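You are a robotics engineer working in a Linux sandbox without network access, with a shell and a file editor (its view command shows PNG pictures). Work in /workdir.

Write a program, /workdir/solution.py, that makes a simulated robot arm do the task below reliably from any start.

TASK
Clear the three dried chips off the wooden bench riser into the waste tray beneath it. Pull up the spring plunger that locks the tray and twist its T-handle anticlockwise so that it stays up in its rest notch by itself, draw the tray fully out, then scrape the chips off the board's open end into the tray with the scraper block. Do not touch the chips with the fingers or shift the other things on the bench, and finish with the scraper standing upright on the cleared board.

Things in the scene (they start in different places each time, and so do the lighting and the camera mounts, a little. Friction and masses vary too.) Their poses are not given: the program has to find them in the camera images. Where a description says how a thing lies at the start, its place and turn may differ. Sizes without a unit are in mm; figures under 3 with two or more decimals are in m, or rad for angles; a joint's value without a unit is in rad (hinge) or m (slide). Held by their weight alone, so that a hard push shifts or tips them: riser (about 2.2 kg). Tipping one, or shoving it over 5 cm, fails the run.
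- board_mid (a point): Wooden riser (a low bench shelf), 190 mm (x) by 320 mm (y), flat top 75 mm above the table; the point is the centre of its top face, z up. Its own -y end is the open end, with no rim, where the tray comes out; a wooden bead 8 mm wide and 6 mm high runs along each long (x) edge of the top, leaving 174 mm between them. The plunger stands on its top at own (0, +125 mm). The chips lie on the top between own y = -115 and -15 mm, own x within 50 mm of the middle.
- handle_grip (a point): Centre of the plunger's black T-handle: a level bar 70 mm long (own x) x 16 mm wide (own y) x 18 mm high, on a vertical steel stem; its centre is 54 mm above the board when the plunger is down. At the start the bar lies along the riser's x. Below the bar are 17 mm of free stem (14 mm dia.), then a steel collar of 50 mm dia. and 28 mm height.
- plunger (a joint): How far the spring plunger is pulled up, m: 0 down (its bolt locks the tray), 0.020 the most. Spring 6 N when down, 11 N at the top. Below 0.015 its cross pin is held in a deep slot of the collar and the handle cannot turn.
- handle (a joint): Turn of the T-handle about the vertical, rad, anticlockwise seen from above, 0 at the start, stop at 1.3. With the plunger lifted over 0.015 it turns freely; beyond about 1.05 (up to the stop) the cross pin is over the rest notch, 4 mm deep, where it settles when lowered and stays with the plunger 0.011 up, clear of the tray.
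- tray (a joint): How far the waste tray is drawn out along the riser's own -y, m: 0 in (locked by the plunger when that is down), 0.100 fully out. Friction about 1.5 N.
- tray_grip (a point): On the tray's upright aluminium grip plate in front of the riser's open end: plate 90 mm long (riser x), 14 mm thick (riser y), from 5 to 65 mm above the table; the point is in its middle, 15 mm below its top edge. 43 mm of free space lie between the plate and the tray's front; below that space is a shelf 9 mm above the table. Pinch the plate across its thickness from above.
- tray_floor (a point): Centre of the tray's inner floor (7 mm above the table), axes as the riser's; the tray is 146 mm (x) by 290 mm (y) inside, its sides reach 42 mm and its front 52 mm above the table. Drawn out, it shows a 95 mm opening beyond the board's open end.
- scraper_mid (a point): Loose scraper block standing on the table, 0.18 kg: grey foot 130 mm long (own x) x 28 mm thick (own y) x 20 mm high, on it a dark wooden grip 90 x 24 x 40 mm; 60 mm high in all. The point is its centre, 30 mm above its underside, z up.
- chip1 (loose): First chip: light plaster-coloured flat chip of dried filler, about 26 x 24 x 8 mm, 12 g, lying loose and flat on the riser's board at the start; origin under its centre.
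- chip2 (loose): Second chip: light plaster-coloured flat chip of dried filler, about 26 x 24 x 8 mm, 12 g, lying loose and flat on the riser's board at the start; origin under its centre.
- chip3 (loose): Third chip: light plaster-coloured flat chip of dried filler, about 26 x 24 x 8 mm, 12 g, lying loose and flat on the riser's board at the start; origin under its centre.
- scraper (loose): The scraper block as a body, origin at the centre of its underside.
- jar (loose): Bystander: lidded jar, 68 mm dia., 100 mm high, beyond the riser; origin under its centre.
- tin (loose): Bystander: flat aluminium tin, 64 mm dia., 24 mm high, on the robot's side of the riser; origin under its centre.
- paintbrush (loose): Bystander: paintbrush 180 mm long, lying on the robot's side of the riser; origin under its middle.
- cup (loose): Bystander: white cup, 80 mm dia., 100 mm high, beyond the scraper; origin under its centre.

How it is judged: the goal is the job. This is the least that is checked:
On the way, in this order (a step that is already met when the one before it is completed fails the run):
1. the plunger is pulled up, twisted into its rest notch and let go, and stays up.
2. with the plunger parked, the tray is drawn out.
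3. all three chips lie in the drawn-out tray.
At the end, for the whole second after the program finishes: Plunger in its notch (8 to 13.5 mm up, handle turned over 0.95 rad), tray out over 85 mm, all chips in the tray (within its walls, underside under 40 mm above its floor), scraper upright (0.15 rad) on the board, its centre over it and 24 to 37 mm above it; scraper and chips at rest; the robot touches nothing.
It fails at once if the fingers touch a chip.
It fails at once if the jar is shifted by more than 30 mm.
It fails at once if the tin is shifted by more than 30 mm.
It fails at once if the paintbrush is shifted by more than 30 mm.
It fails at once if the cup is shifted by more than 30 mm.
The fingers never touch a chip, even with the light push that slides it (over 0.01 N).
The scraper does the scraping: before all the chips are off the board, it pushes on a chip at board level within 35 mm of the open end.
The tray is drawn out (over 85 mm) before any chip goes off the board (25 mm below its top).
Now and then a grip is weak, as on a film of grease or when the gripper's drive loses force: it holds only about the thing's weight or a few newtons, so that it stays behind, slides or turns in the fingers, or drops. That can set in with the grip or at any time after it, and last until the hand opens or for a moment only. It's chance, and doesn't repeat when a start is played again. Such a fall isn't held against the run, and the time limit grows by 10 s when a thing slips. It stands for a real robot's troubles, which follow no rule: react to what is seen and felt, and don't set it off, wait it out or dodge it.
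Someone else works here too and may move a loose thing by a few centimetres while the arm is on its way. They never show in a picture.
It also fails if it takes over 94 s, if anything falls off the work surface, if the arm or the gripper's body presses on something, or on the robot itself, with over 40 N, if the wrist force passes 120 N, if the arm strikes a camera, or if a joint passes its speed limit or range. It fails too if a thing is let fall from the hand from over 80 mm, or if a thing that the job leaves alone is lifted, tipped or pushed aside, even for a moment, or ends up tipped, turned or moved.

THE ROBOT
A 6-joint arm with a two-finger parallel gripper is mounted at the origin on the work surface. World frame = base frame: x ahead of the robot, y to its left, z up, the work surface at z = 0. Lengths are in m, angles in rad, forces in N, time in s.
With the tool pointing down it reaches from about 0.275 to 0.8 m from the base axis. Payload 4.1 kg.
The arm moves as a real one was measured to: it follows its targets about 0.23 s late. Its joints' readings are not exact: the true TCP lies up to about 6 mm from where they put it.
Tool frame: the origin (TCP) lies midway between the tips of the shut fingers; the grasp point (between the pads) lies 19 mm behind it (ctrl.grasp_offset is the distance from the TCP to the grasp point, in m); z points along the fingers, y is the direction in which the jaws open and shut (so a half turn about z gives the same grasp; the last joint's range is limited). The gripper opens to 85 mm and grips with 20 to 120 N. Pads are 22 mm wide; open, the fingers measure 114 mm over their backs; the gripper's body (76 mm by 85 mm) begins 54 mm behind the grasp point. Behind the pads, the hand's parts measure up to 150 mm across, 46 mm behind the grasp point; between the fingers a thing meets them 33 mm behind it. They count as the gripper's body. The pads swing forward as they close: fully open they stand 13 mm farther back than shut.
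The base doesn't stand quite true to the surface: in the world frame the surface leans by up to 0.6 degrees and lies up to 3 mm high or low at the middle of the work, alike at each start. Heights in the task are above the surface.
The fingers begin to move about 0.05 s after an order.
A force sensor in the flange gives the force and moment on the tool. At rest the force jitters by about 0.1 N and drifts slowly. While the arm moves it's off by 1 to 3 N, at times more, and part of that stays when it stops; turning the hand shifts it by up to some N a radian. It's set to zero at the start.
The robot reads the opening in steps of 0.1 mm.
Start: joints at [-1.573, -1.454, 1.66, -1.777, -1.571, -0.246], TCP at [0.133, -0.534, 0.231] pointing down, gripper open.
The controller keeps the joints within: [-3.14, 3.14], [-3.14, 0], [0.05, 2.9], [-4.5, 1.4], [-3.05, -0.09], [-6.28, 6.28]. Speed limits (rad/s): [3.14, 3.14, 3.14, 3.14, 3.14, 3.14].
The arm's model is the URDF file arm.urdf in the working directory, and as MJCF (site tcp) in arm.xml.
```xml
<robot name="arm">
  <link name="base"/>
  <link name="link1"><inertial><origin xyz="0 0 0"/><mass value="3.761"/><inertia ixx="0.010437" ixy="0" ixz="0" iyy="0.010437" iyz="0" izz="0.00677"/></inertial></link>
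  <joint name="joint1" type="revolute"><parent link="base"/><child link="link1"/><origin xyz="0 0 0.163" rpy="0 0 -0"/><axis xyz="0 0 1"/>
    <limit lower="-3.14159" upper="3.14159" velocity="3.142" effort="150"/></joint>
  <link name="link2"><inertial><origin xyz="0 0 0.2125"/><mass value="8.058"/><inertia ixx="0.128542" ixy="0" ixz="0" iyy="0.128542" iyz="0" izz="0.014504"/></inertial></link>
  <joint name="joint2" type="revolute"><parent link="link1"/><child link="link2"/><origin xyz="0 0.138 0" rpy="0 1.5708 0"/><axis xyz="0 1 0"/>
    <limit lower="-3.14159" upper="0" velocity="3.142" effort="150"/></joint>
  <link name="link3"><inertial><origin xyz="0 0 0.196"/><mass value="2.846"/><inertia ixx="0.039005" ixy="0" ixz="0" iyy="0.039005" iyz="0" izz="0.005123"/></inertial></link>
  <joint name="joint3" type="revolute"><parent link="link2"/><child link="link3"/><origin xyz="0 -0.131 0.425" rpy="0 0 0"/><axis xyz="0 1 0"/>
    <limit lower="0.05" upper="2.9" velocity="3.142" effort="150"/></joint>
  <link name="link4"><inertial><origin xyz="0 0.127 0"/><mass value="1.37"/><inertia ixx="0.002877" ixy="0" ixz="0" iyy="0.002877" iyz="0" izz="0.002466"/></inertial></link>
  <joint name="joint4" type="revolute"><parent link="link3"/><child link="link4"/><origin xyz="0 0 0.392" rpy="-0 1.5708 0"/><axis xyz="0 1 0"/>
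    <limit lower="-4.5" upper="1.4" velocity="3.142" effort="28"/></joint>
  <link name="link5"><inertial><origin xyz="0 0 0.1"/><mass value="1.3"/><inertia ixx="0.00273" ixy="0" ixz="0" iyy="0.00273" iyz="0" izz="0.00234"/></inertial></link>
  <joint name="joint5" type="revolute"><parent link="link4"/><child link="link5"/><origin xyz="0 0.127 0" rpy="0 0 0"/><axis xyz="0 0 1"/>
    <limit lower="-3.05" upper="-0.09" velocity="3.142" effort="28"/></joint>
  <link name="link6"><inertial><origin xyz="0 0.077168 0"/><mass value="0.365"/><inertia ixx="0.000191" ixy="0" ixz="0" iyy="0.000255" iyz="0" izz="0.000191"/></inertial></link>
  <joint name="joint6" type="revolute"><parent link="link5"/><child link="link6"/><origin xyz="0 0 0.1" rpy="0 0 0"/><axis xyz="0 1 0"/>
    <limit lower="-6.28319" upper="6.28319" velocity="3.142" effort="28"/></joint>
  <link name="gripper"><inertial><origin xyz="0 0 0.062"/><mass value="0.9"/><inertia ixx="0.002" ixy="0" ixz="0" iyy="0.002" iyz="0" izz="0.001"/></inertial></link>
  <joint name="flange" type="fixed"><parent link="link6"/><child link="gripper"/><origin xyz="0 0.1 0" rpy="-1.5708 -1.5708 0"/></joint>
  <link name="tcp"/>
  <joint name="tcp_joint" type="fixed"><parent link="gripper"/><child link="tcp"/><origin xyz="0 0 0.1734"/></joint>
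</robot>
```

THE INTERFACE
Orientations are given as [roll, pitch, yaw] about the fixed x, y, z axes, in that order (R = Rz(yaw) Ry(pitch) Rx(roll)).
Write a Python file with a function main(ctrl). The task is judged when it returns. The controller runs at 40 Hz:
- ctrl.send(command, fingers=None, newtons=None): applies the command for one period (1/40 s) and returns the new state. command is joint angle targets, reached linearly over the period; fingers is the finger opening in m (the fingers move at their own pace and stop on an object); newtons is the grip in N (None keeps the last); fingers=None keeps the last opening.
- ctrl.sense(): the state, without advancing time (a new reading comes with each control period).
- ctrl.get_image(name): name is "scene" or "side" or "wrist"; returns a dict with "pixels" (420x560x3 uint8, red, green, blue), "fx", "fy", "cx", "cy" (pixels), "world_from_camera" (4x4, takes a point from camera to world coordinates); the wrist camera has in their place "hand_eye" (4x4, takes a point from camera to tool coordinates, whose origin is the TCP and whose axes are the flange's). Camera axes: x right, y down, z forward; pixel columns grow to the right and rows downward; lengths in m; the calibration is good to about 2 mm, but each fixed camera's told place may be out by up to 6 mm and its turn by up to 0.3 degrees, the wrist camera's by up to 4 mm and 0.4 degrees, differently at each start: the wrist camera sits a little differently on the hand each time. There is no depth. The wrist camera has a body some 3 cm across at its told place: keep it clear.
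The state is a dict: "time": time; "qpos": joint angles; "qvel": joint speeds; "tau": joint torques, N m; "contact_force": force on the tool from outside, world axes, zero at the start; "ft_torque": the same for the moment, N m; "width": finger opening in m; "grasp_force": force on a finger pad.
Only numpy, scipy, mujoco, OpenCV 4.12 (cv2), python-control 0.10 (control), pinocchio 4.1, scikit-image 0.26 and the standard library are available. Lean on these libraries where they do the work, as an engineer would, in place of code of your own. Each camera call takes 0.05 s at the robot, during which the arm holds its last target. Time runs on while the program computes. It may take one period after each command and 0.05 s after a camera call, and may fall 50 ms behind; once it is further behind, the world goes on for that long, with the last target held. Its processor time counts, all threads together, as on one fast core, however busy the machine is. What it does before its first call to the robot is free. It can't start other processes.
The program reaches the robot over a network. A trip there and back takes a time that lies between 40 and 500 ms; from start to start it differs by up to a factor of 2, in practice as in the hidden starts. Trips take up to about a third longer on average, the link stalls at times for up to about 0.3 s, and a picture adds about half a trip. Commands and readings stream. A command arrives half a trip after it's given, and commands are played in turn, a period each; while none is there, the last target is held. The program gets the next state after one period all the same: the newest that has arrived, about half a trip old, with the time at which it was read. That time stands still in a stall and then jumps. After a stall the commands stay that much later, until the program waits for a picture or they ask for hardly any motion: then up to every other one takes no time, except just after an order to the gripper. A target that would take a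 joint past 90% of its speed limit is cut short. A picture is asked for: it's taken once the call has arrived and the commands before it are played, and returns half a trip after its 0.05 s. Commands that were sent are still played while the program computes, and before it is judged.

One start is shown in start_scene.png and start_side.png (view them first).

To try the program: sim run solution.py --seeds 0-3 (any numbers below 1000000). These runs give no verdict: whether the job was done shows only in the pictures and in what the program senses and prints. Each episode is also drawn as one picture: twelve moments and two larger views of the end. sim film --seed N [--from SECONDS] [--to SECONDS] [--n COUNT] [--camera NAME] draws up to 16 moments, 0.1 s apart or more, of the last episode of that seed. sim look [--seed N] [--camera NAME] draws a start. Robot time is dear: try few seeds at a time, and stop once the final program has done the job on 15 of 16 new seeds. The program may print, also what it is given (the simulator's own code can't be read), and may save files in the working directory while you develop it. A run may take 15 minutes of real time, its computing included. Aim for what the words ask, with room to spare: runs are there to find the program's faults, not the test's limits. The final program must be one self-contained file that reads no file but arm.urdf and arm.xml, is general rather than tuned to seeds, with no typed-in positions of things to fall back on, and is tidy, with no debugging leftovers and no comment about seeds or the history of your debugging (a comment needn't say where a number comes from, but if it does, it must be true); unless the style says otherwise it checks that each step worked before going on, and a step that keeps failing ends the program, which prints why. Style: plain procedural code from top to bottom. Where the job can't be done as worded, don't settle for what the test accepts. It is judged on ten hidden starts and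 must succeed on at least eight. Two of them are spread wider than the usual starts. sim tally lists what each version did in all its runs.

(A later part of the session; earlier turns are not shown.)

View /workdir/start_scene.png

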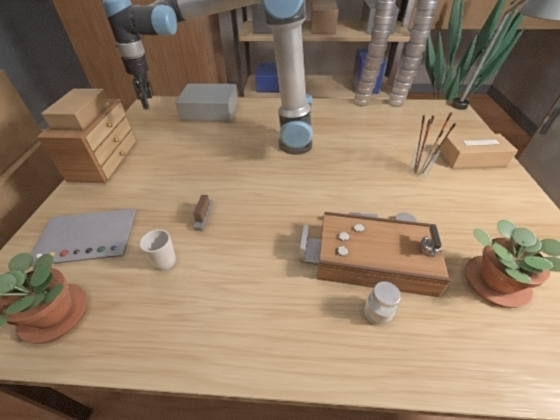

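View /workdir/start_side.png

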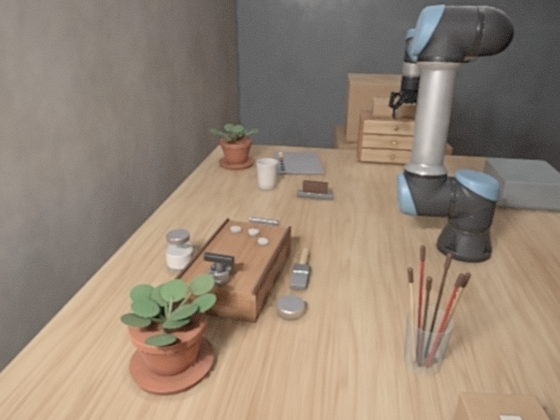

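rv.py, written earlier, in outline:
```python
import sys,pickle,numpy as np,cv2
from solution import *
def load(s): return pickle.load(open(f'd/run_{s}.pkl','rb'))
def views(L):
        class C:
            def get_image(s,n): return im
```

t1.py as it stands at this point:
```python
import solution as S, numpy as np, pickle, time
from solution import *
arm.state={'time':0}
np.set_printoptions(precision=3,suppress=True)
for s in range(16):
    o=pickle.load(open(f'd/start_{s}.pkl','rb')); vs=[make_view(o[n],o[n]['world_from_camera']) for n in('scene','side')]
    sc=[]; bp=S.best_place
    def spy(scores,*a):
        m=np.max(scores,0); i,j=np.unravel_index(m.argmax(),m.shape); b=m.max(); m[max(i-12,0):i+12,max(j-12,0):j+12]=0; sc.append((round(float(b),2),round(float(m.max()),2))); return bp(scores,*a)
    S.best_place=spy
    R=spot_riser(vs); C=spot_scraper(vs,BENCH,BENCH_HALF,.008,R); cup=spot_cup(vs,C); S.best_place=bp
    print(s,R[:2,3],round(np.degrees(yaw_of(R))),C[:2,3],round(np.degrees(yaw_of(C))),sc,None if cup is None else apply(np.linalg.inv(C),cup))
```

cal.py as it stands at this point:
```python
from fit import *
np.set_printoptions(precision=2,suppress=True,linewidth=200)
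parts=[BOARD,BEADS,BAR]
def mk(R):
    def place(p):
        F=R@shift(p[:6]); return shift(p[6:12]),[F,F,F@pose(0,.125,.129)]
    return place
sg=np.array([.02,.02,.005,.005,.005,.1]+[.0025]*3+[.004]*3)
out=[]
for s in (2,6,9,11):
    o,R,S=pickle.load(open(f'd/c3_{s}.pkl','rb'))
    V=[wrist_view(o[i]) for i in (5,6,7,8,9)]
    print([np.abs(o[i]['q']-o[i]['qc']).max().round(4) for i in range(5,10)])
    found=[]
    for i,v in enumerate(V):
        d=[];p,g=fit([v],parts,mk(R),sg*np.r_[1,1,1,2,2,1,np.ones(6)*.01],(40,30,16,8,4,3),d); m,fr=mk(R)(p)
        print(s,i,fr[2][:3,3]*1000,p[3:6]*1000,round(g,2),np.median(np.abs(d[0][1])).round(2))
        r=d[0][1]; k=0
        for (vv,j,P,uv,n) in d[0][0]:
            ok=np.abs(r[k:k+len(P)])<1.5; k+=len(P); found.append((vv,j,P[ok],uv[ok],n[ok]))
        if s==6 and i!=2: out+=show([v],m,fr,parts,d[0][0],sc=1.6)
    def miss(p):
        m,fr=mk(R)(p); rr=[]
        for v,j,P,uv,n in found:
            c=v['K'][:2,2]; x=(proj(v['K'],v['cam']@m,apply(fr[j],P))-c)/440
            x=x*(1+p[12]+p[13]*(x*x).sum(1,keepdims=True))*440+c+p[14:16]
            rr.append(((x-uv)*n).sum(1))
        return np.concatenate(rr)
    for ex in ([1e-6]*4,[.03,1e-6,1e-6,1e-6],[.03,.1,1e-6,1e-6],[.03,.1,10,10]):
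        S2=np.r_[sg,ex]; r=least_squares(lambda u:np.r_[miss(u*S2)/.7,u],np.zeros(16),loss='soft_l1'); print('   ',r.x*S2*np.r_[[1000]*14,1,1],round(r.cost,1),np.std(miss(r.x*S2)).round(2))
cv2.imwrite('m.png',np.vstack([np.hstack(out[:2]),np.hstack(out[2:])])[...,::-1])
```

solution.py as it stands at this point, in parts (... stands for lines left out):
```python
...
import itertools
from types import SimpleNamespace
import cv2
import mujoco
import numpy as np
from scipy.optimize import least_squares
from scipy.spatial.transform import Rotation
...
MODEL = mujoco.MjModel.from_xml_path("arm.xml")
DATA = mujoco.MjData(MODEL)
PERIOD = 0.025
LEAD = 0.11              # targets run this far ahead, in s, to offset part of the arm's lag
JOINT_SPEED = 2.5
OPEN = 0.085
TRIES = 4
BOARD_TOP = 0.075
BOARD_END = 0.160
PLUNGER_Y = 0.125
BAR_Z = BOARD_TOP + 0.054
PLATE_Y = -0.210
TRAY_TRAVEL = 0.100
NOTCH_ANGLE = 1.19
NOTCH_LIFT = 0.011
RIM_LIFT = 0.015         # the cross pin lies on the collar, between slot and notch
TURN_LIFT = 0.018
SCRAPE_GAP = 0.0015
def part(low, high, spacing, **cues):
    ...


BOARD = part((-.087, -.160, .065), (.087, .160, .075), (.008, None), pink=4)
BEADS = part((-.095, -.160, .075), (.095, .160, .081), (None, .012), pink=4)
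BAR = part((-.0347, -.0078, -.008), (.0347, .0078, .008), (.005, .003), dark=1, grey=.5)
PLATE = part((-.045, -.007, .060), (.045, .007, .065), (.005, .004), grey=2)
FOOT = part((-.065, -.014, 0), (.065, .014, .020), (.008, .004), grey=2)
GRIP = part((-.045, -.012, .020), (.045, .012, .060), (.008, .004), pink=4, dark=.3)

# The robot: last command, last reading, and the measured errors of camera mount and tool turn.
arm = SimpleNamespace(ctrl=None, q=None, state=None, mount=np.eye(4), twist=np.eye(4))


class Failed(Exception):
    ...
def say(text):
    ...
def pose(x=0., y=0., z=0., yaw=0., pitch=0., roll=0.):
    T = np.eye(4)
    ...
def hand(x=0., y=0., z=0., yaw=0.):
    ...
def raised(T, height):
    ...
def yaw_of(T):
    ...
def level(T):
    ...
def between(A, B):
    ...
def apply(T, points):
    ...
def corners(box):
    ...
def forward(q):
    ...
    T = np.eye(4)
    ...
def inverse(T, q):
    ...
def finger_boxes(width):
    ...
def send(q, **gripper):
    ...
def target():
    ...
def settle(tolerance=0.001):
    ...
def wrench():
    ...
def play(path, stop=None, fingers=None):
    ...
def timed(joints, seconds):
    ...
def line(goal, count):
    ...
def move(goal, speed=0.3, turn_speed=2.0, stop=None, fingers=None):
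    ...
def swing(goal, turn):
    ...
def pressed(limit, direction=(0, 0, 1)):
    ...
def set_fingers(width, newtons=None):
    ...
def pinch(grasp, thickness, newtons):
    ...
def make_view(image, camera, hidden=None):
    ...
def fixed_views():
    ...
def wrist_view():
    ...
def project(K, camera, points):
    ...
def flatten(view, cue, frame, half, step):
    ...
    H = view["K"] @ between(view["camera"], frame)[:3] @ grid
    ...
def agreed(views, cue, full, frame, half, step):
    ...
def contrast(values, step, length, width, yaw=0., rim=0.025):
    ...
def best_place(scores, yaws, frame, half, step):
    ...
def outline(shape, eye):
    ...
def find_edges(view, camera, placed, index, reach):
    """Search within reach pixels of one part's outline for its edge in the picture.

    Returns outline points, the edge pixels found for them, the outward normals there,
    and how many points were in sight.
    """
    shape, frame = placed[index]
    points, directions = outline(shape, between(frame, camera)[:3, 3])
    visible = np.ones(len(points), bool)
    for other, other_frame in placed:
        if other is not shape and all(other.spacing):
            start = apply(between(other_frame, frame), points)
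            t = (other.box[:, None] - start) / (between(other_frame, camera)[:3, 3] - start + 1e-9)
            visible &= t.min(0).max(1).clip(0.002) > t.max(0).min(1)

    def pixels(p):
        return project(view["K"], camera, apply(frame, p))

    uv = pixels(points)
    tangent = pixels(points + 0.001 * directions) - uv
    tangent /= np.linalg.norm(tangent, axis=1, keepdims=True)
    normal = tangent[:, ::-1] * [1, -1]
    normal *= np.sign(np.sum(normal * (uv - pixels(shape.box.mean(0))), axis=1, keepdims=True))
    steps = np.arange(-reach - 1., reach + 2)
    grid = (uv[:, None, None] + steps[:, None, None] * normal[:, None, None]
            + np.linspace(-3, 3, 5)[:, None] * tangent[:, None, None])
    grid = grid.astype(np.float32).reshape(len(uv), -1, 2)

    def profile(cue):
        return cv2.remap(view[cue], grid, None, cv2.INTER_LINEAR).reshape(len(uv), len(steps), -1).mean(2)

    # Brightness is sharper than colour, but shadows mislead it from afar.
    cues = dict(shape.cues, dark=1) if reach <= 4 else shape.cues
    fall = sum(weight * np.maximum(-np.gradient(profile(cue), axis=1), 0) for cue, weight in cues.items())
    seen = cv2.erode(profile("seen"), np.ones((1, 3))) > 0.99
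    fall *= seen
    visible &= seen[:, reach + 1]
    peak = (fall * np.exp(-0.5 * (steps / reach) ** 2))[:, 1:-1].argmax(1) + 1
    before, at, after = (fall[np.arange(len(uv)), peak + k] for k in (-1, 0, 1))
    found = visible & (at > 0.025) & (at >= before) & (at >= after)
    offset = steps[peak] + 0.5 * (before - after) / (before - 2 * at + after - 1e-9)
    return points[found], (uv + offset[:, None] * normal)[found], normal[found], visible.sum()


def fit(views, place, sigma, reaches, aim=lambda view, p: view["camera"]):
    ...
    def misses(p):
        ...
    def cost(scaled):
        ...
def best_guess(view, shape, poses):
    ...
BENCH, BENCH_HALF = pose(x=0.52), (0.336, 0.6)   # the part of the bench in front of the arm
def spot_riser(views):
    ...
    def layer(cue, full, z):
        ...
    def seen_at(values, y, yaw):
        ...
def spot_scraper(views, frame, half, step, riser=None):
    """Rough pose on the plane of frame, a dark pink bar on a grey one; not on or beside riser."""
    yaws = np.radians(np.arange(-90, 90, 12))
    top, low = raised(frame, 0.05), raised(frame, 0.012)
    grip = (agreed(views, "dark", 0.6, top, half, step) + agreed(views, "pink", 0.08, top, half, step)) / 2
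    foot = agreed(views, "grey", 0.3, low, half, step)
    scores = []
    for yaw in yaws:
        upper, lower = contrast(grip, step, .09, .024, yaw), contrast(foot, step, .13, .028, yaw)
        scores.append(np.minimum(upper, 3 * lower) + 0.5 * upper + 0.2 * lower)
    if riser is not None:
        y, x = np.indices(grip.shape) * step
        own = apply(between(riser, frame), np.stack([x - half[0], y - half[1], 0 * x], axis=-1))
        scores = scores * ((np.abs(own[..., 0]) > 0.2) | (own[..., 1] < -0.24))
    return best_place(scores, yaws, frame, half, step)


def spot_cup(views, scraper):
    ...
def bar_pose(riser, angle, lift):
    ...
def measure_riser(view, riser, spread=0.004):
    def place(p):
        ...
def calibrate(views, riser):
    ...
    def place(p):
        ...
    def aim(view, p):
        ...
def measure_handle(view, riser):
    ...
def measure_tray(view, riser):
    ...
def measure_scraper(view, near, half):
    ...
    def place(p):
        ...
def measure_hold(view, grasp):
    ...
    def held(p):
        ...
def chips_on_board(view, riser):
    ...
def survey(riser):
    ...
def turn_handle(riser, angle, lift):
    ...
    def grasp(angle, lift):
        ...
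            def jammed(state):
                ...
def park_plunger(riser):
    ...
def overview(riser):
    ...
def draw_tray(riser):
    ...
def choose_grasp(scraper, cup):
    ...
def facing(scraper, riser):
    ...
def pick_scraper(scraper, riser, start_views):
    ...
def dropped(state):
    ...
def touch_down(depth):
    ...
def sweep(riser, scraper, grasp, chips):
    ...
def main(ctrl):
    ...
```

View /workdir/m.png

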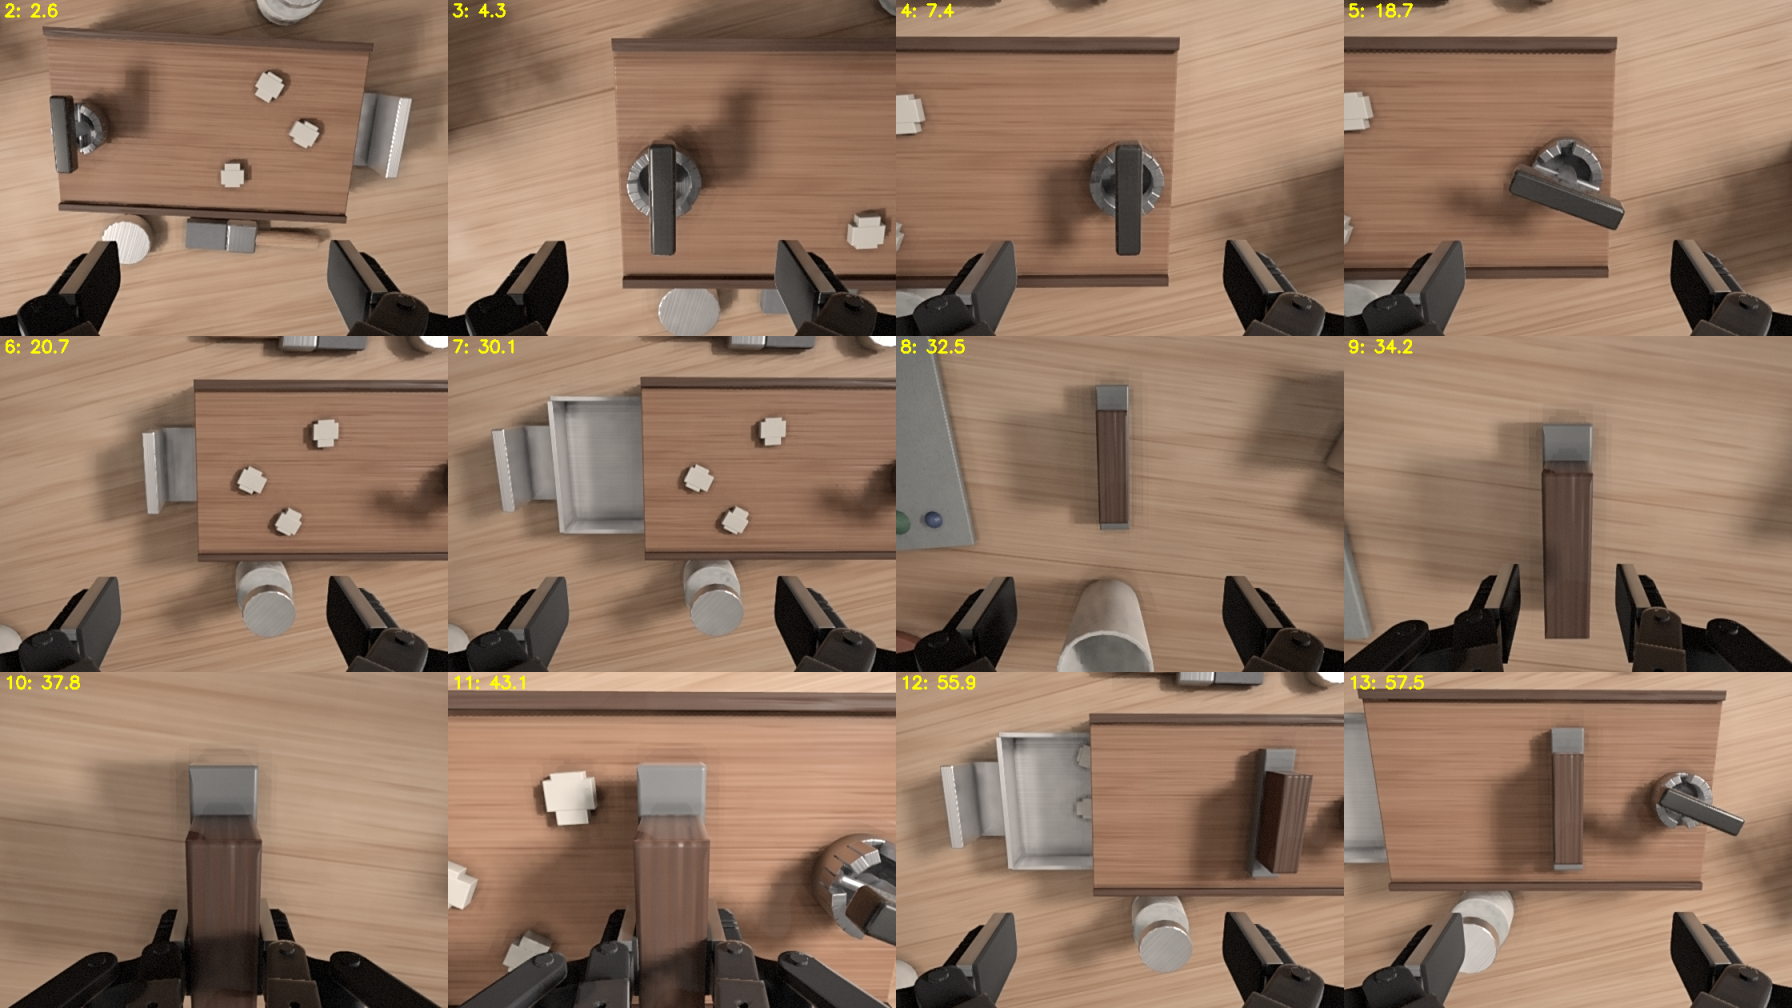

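```bash
cd /workdir; cat > t2.py <<'E'
from rv import *
import solution as S
L=load(0); V=views(L)
arm.mount=np.eye(4); arm.twist=np.eye(4)
raw=[]
for n,i,im,m,t in L['images']:
    if n=='wrist': raw.append((im,L['states'][i][2]))
def rawview(k):
    v=dict(V[k]); im,st=raw[k-2]; v['tool']=forward(st['qpos']); v['eye']=im['hand_eye']; v['camera']=v['tool']@v['eye']; return v
R=measure_riser(rawview(2),spot_riser(V[:2]),.02)
for idx in ([2,3,4],[2,3,4,6],[3,4,6],[4,6],[2,4]):
    vs=[rawview(k) for k in idx]; R2=calibrate(vs,R); print(idx,R2[:3,3]*1000,yaw_of(R2)*1000,Rotation.from_matrix(arm.mount[:3,:3]).as_rotvec()*1000); arm.mount=np.eye(4); arm.twist=np.eye(4)
for k in (2,3,4,5,6,7,12,13):
    r=measure_riser(V[k],R2); print(k,r[:3,3]*1000,yaw_of(r)*1000)
ims=[]
for k in (12,13):
    F=r@pose(0,.02,.075); 
    ims.append(np.hstack([agreed([V[k]],c,f,raised(F,z),(.1,.1),.0005) for c,f,z in (('dark',.6,.05),('pink',.05,.05),('grey',.3,.012))]))
cv2.imwrite('m.png',(np.vstack(ims)*255).astype(np.uint8))
E
python t2.py
```

View /workdir/m.png

```text
 57.5 s  camera offset [ 0.3 -1.8  2.4] mm, tool turn 0.001 rad, match [0.94 0.66 0.62]
[2, 3, 4] [539.22 140.64  -4.91] -257.46692896154747 [0.94 2.63 0.93]
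 57.5 s  camera offset [-0.1 -1.3  2.5] mm, tool turn -0.002 rad, match [0.91 0.82 0.66]
[2, 3, 4, 6] [539.68 140.72  -5.07] -252.92987442368442 [3.08 3.99 0.87]
 57.5 s  camera offset [-0.1 -1.4  2.3] mm, tool turn -0.003 rad, match [0.94 0.84 0.72]
[3, 4, 6] [539.31 140.76  -5.62] -252.27775159292736 [2.22 3.98 0.74]
 57.5 s  camera offset [-0.9 -1.1  2.5] mm, tool turn -0.004 rad, match [0.98 0.96 0.74]
[4, 6] [539.91 139.77  -5.41] -251.7705585775984 [0.67 4.24 0.8 ]
 57.5 s  camera offset [-2.5  0.3  0.1] mm, tool turn -0.001 rad, match [0.77 0.86 0.62]
[2, 4] [538.05 137.86 -14.84] -258.1499494601016 [ 1.46 -1.22 -0.17]
2 [537.17 135.95 -15.92] -256.06413997124076
3 [538.67 143.21 -12.6 ] -254.20389360370993
4 [538.91 141.14 -13.91] -258.177632590555
5 [537.44 141.79 -16.36] -255.8709710732781
6 [538.97 139.4  -14.85] -257.32927335378685
7 [538.26 138.57 -14.84] -256.3613887751791
12 [538.3  138.35 -14.84] -257.2202832318623
13 [534.84 132.66 -14.84] -257.82581720881575
```

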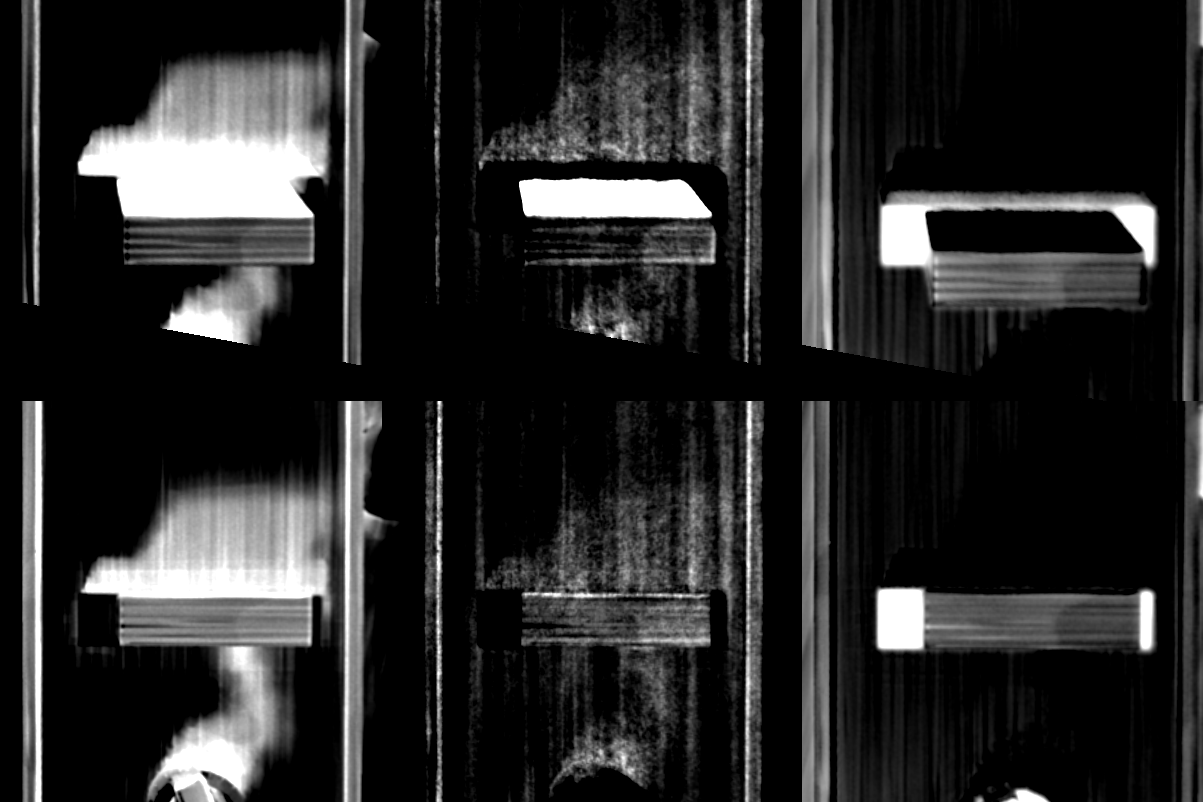

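```bash
cd /workdir; python - <<'E'
s=open('solution.py').read()
def rep(a,b):
    global s
    assert s.count(a)==1,a
    s=s.replace(a,b)
rep('''    # Brightness is sharper than colour, but shadows mislead it from afar.
    cues = dict(shape.cues, dark=1) if reach <= 4 else shape.cues
    fall = sum(weight * np.maximum(-np.gradient(profile(cue), axis=1), 0) for cue, weight in cues.items())
    seen = cv2.erode(profile("seen"), np.ones((1, 3))) > 0.99
    fall *= seen
''','''    seen = cv2.erode(profile("seen"), np.ones((1, 3))) > 0.99
    fall = 0
    # Brightness is sharper than colour, but shadows mislead it from afar.
    for cue, weight in (dict(shape.cues, dark=1) if reach <= 4 else shape.cues).items():
        values = profile(cue)
        if cue == "pink" and reach > 4:   # shaded faces within the wood look pinker still
            values = np.minimum(values, np.where(seen, values, 9).min(1, keepdims=True) + 0.07)
        fall += weight * np.maximum(-np.gradient(values, axis=1), 0) * seen
''')
rep("(.008, .004), pink=4, dark=.3)","(.008, .004), pink=4, grey=2)")
rep('''    grip = (agreed(views, "dark", 0.6, top, half, step) + agreed(views, "pink", 0.08, top, half, step)) / 2
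''','''    dark, pink, grey = (agreed(views, cue, full, top, half, step)
                        for cue, full in (("dark", 0.4), ("pink", 0.08), ("grey", 0.15)))
    grip = np.minimum(dark, np.maximum(pink, grey))   # darker than its ground, and no mere shadow
''')
rep("+ 0.5 * upper + 0.2 * lower","+ 0.5 * (upper + lower)")
open('solution.py','w').write(s)
E
python t1.py; python t2.py; cat > t3.py <<'E'
from rv import *
L=load(0); V=views(L); rng=np.random.default_rng(0)
for k,T in ((8,pose(.523,-.374,-.003,.1)),(9,pose(.523,-.374,-.003,.1)),(12,pose(.546,.16,.07,-.25)),(13,pose(.546,.16,.07,-.25))):
    for i in range(2): measure_scraper(V[k],T@pose(*rng.uniform(-.02,.02,2),0,rng.uniform(-.3,.3)),(.1,.1))
for s in (2,6,9,11):
    o,R,S=pickle.load(open(f'd/c3_{s}.pkl','rb'))
    L=dict(images=[(i['name'],j,i,np.eye(4),np.eye(4)) for j,i in enumerate(o)],states=[(0,0,dict(qpos=i['q'],width=i['w'],time=s)) for i in o]); V=views(L)
    for k in (2,3,4): T=measure_scraper(V[k],raised(S,-.003),(.1,.1))
    T=measure_scraper(V[2],raised(S,-.003),(.1,.1)); c=spot_cup(V[:3],T); print('cup',None if c is None else apply(np.linalg.inv(T),c)*1000, choose_grasp(T,c)[:3,2:].T)
    e=[]
    for i in range(8):
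        r=measure_riser(V[5],R@pose(*rng.uniform(-.012,.012,2),0,rng.uniform(-.06,.06)),.02); r=calibrate([V[5],V[6],V[8]],r) if i<2 else r; e.append(r[:3,3]*1000)
    print(np.array(e).T, chips_on_board(V[5],r).shape)
E
python t3.py
```

```text
0 [0.532 0.144] -12 [ 0.52  -0.368] 6 [(0.76, 0.4), (1.02, 0.44)] None
1 [0.508 0.276] 12 [ 0.472 -0.304] -18 [(0.88, 0.36), (1.08, 0.63)] None
2 [0.556 0.18 ] -12 [ 0.496 -0.408] -42 [(0.84, 0.34), (0.93, 0.58), (0.49, 0.32)] [ 0.096 -0.02   0.095]
3 [0.616 0.156] 0 [ 0.528 -0.376] -18 [(0.81, 0.38), (1.03, 0.5), (0.43, 0.32)] [ 0.06  -0.112  0.095]
4 [0.52  0.192] -12 [ 0.416 -0.368] -30 [(0.76, 0.43), (1.03, 0.41)] None
5 [0.628 0.168] -6 [ 0.384 -0.408] -30 [(0.85, 0.41), (0.98, 0.49)] None
6 [0.52  0.228] -6 [ 0.608 -0.272] 18 [(0.74, 0.33), (1.18, 0.55), (0.55, 0.2)] [ 0.    -0.08   0.095]
7 [0.496 0.132] -6 [ 0.48 -0.24] 30 [(0.75, 0.43), (0.81, 0.42)] None
8 [0.448 0.3  ] 6 [ 0.504 -0.304] -6 [(0.76, 0.39), (1.05, 0.53)] None
9 [0.532 0.108] 6 [ 0.568 -0.416] 42 [(0.6, 0.37), (0.76, 0.48), (0.51, 0.17)] [ 0.136 -0.02   0.095]
10 [0.508 0.12 ] -12 [ 0.504 -0.4  ] 30 [(0.83, 0.39), (0.97, 0.46), (0.47, 0.44)] [ 0.136 -0.02   0.095]
11 [0.484 0.036] -12 [ 0.424 -0.336] -18 [(0.68, 0.37), (0.98, 0.47)] None
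12 [0.58  0.168] -6 [ 0.392 -0.304] -6 [(0.75, 0.35), (0.78, 0.33)] None
13 [0.604 0.216] -6 [ 0.464 -0.344] -54 [(0.76, 0.36), (0.96, 0.31)] None
14 [0.652 0.06 ] 12 [ 0.416 -0.272] 18 [(0.77, 0.43), (0.9, 0.33)] None
15 [0.544 0.18 ] -12 [ 0.464 -0.256] 6 [(0.82, 0.4), (1.1, 0.42)] None
 57.5 s  camera offset [ 0.4 -0.9 -0.5] mm, tool turn 0.000 rad, match [0.92 0.76 0.55]
[2, 3, 4] [539.01 140.71  -1.44] -256.55639176205955 [0.9  2.53 0.79]
 57.5 s  camera offset [ 0.1 -0.4 -0.5] mm, tool turn -0.002 rad, match [0.92 0.84 0.6 ]
[2, 3, 4, 6] [539.29 140.72  -1.88] -252.75896084906225 [3.11 3.43 0.68]
 57.5 s  camera offset [ 0.2 -0.3 -0.6] mm, tool turn -0.003 rad, match [0.94 0.89 0.62]
[3, 4, 6] [539.21 140.67  -2.16] -252.26956420715192 [3.25 3.05 0.47]
 57.5 s  camera offset [ 0.3 -0.4 -0.6] mm, tool turn -0.004 rad, match [0.98 0.88 0.76]
[4, 6] [539.8  141.02  -2.23] -251.76525012888368 [0.55 4.22 0.65]
 57.5 s  camera offset [ 0.7 -0.9 -0.5] mm, tool turn 0.001 rad, match [0.95 0.72 0.5 ]
[2, 4] [538.51 141.09  -1.65] -257.12894209620265 [0.99 1.74 0.56]
2 [537.43 142.25  -0.53] -256.5534712018576
3 [537.47 141.56  -0.81] -255.6292558881686
4 [539.36 139.18  -2.08] -257.5891119628694
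5 [538.07 139.86  -2.85] -256.3892001989312
6 [539.68 140.19  -3.6 ] -255.98881297154404
7 [539.12 139.3   -3.44] -256.32753822751374
12 [538.9  139.09  -4.2 ] -254.57026630599444
13 [537.84 138.46  -3.14] -257.67392276991944
 57.5 s  scraper at [ 0.52 -0.37 -0.  ], match [0.76 0.71]
 57.5 s  scraper at [ 0.52 -0.37 -0.  ], match [0.79 0.76]
 57.5 s  scraper at [ 0.5  -0.38 -0.  ], match [0.15 0.72]
 57.5 s  scraper at [ 0.52 -0.37 -0.  ], match [0.85 0.86]
 57.5 s  scraper at [0.55 0.16 0.07], match [0.35 0.35]
 57.5 s  scraper at [0.54 0.15 0.07], match [0.38 0.29]
 57.5 s  scraper at [0.55 0.16 0.07], match [0.65 0.71]
 57.5 s  scraper at [0.55 0.16 0.07], match [0.65 0.71]
  2.0 s  scraper at [ 0.49 -0.41 -0.  ], match [0.7  0.59]
  2.0 s  scraper at [ 0.5  -0.42 -0.  ], match [0.35 0.71]
  2.0 s  scraper at [ 0.51 -0.42 -0.  ], match [0.36 0.62]
  2.0 s  scraper at [ 0.49 -0.41 -0.  ], match [0.7  0.59]
cup [136.  28.  95.] [[ 0.    0.   -1.  ]
 [ 0.    0.    0.03]]
  2.0 s  camera offset [ 1.3 -1.4 -0.7] mm, tool turn -0.004 rad, match [0.78 0.96 0.75]
  2.0 s  camera offset [ 1.3 -1.5 -0.8] mm, tool turn -0.005 rad, match [0.71 0.95 0.71]
  2.0 s  chips on the board at [[-48.0, -52.0], [49.0, -50.0], [0.0, -49.0]] mm
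[[548.37 548.36 550.14 550.17 550.13 550.17 550.14 550.12]
 [172.44 172.36 171.74 171.8  171.77 171.8  171.74 171.72]
 [ -4.33  -4.23  -2.7   -2.52  -2.64  -2.45  -2.7   -2.66]] (3, 2)
  6.0 s  scraper at [ 0.62 -0.36 -0.  ], match [0.09 0.26]
  6.0 s  scraper at [ 0.62 -0.27 -0.  ], match [0.15 0.62]
  6.0 s  scraper at [ 0.6  -0.27  0.  ], match [0.45 0.35]
  6.0 s  scraper at [ 0.62 -0.36 -0.  ], match [0.09 0.26]
Traceback (most recent call last):
  File "/workdir/t3.py", line 9, in <module>
    T=measure_scraper(V[2],raised(S,-.003),(.1,.1)); c=spot_cup(V[:3],T); print('cup',None if c is None else apply(np.linalg.inv(T),c)*1000, choose_grasp(T,c)[:3,2:].T)
                                                       ~~~~~~~~^^^^^^^^^
  File "/workdir/solution.py", line 460, in spot_cup
    frame, half, step = raised(scraper, 0.095), (0.2, 0.2), 0.004
                        ~~~~~~^^^^^^^^^^^^^^^^
  File "/workdir/solution.py", line 78, in raised
    return pose(z=height) @ T
           ~~~~~~~~~~~~~~~^~~
ValueError: matmul: Input operand 1 does not have enough dimensions (has 0, gufunc core with signature (n?,k),(k,m?)->(n?,m?) requires 1)
```

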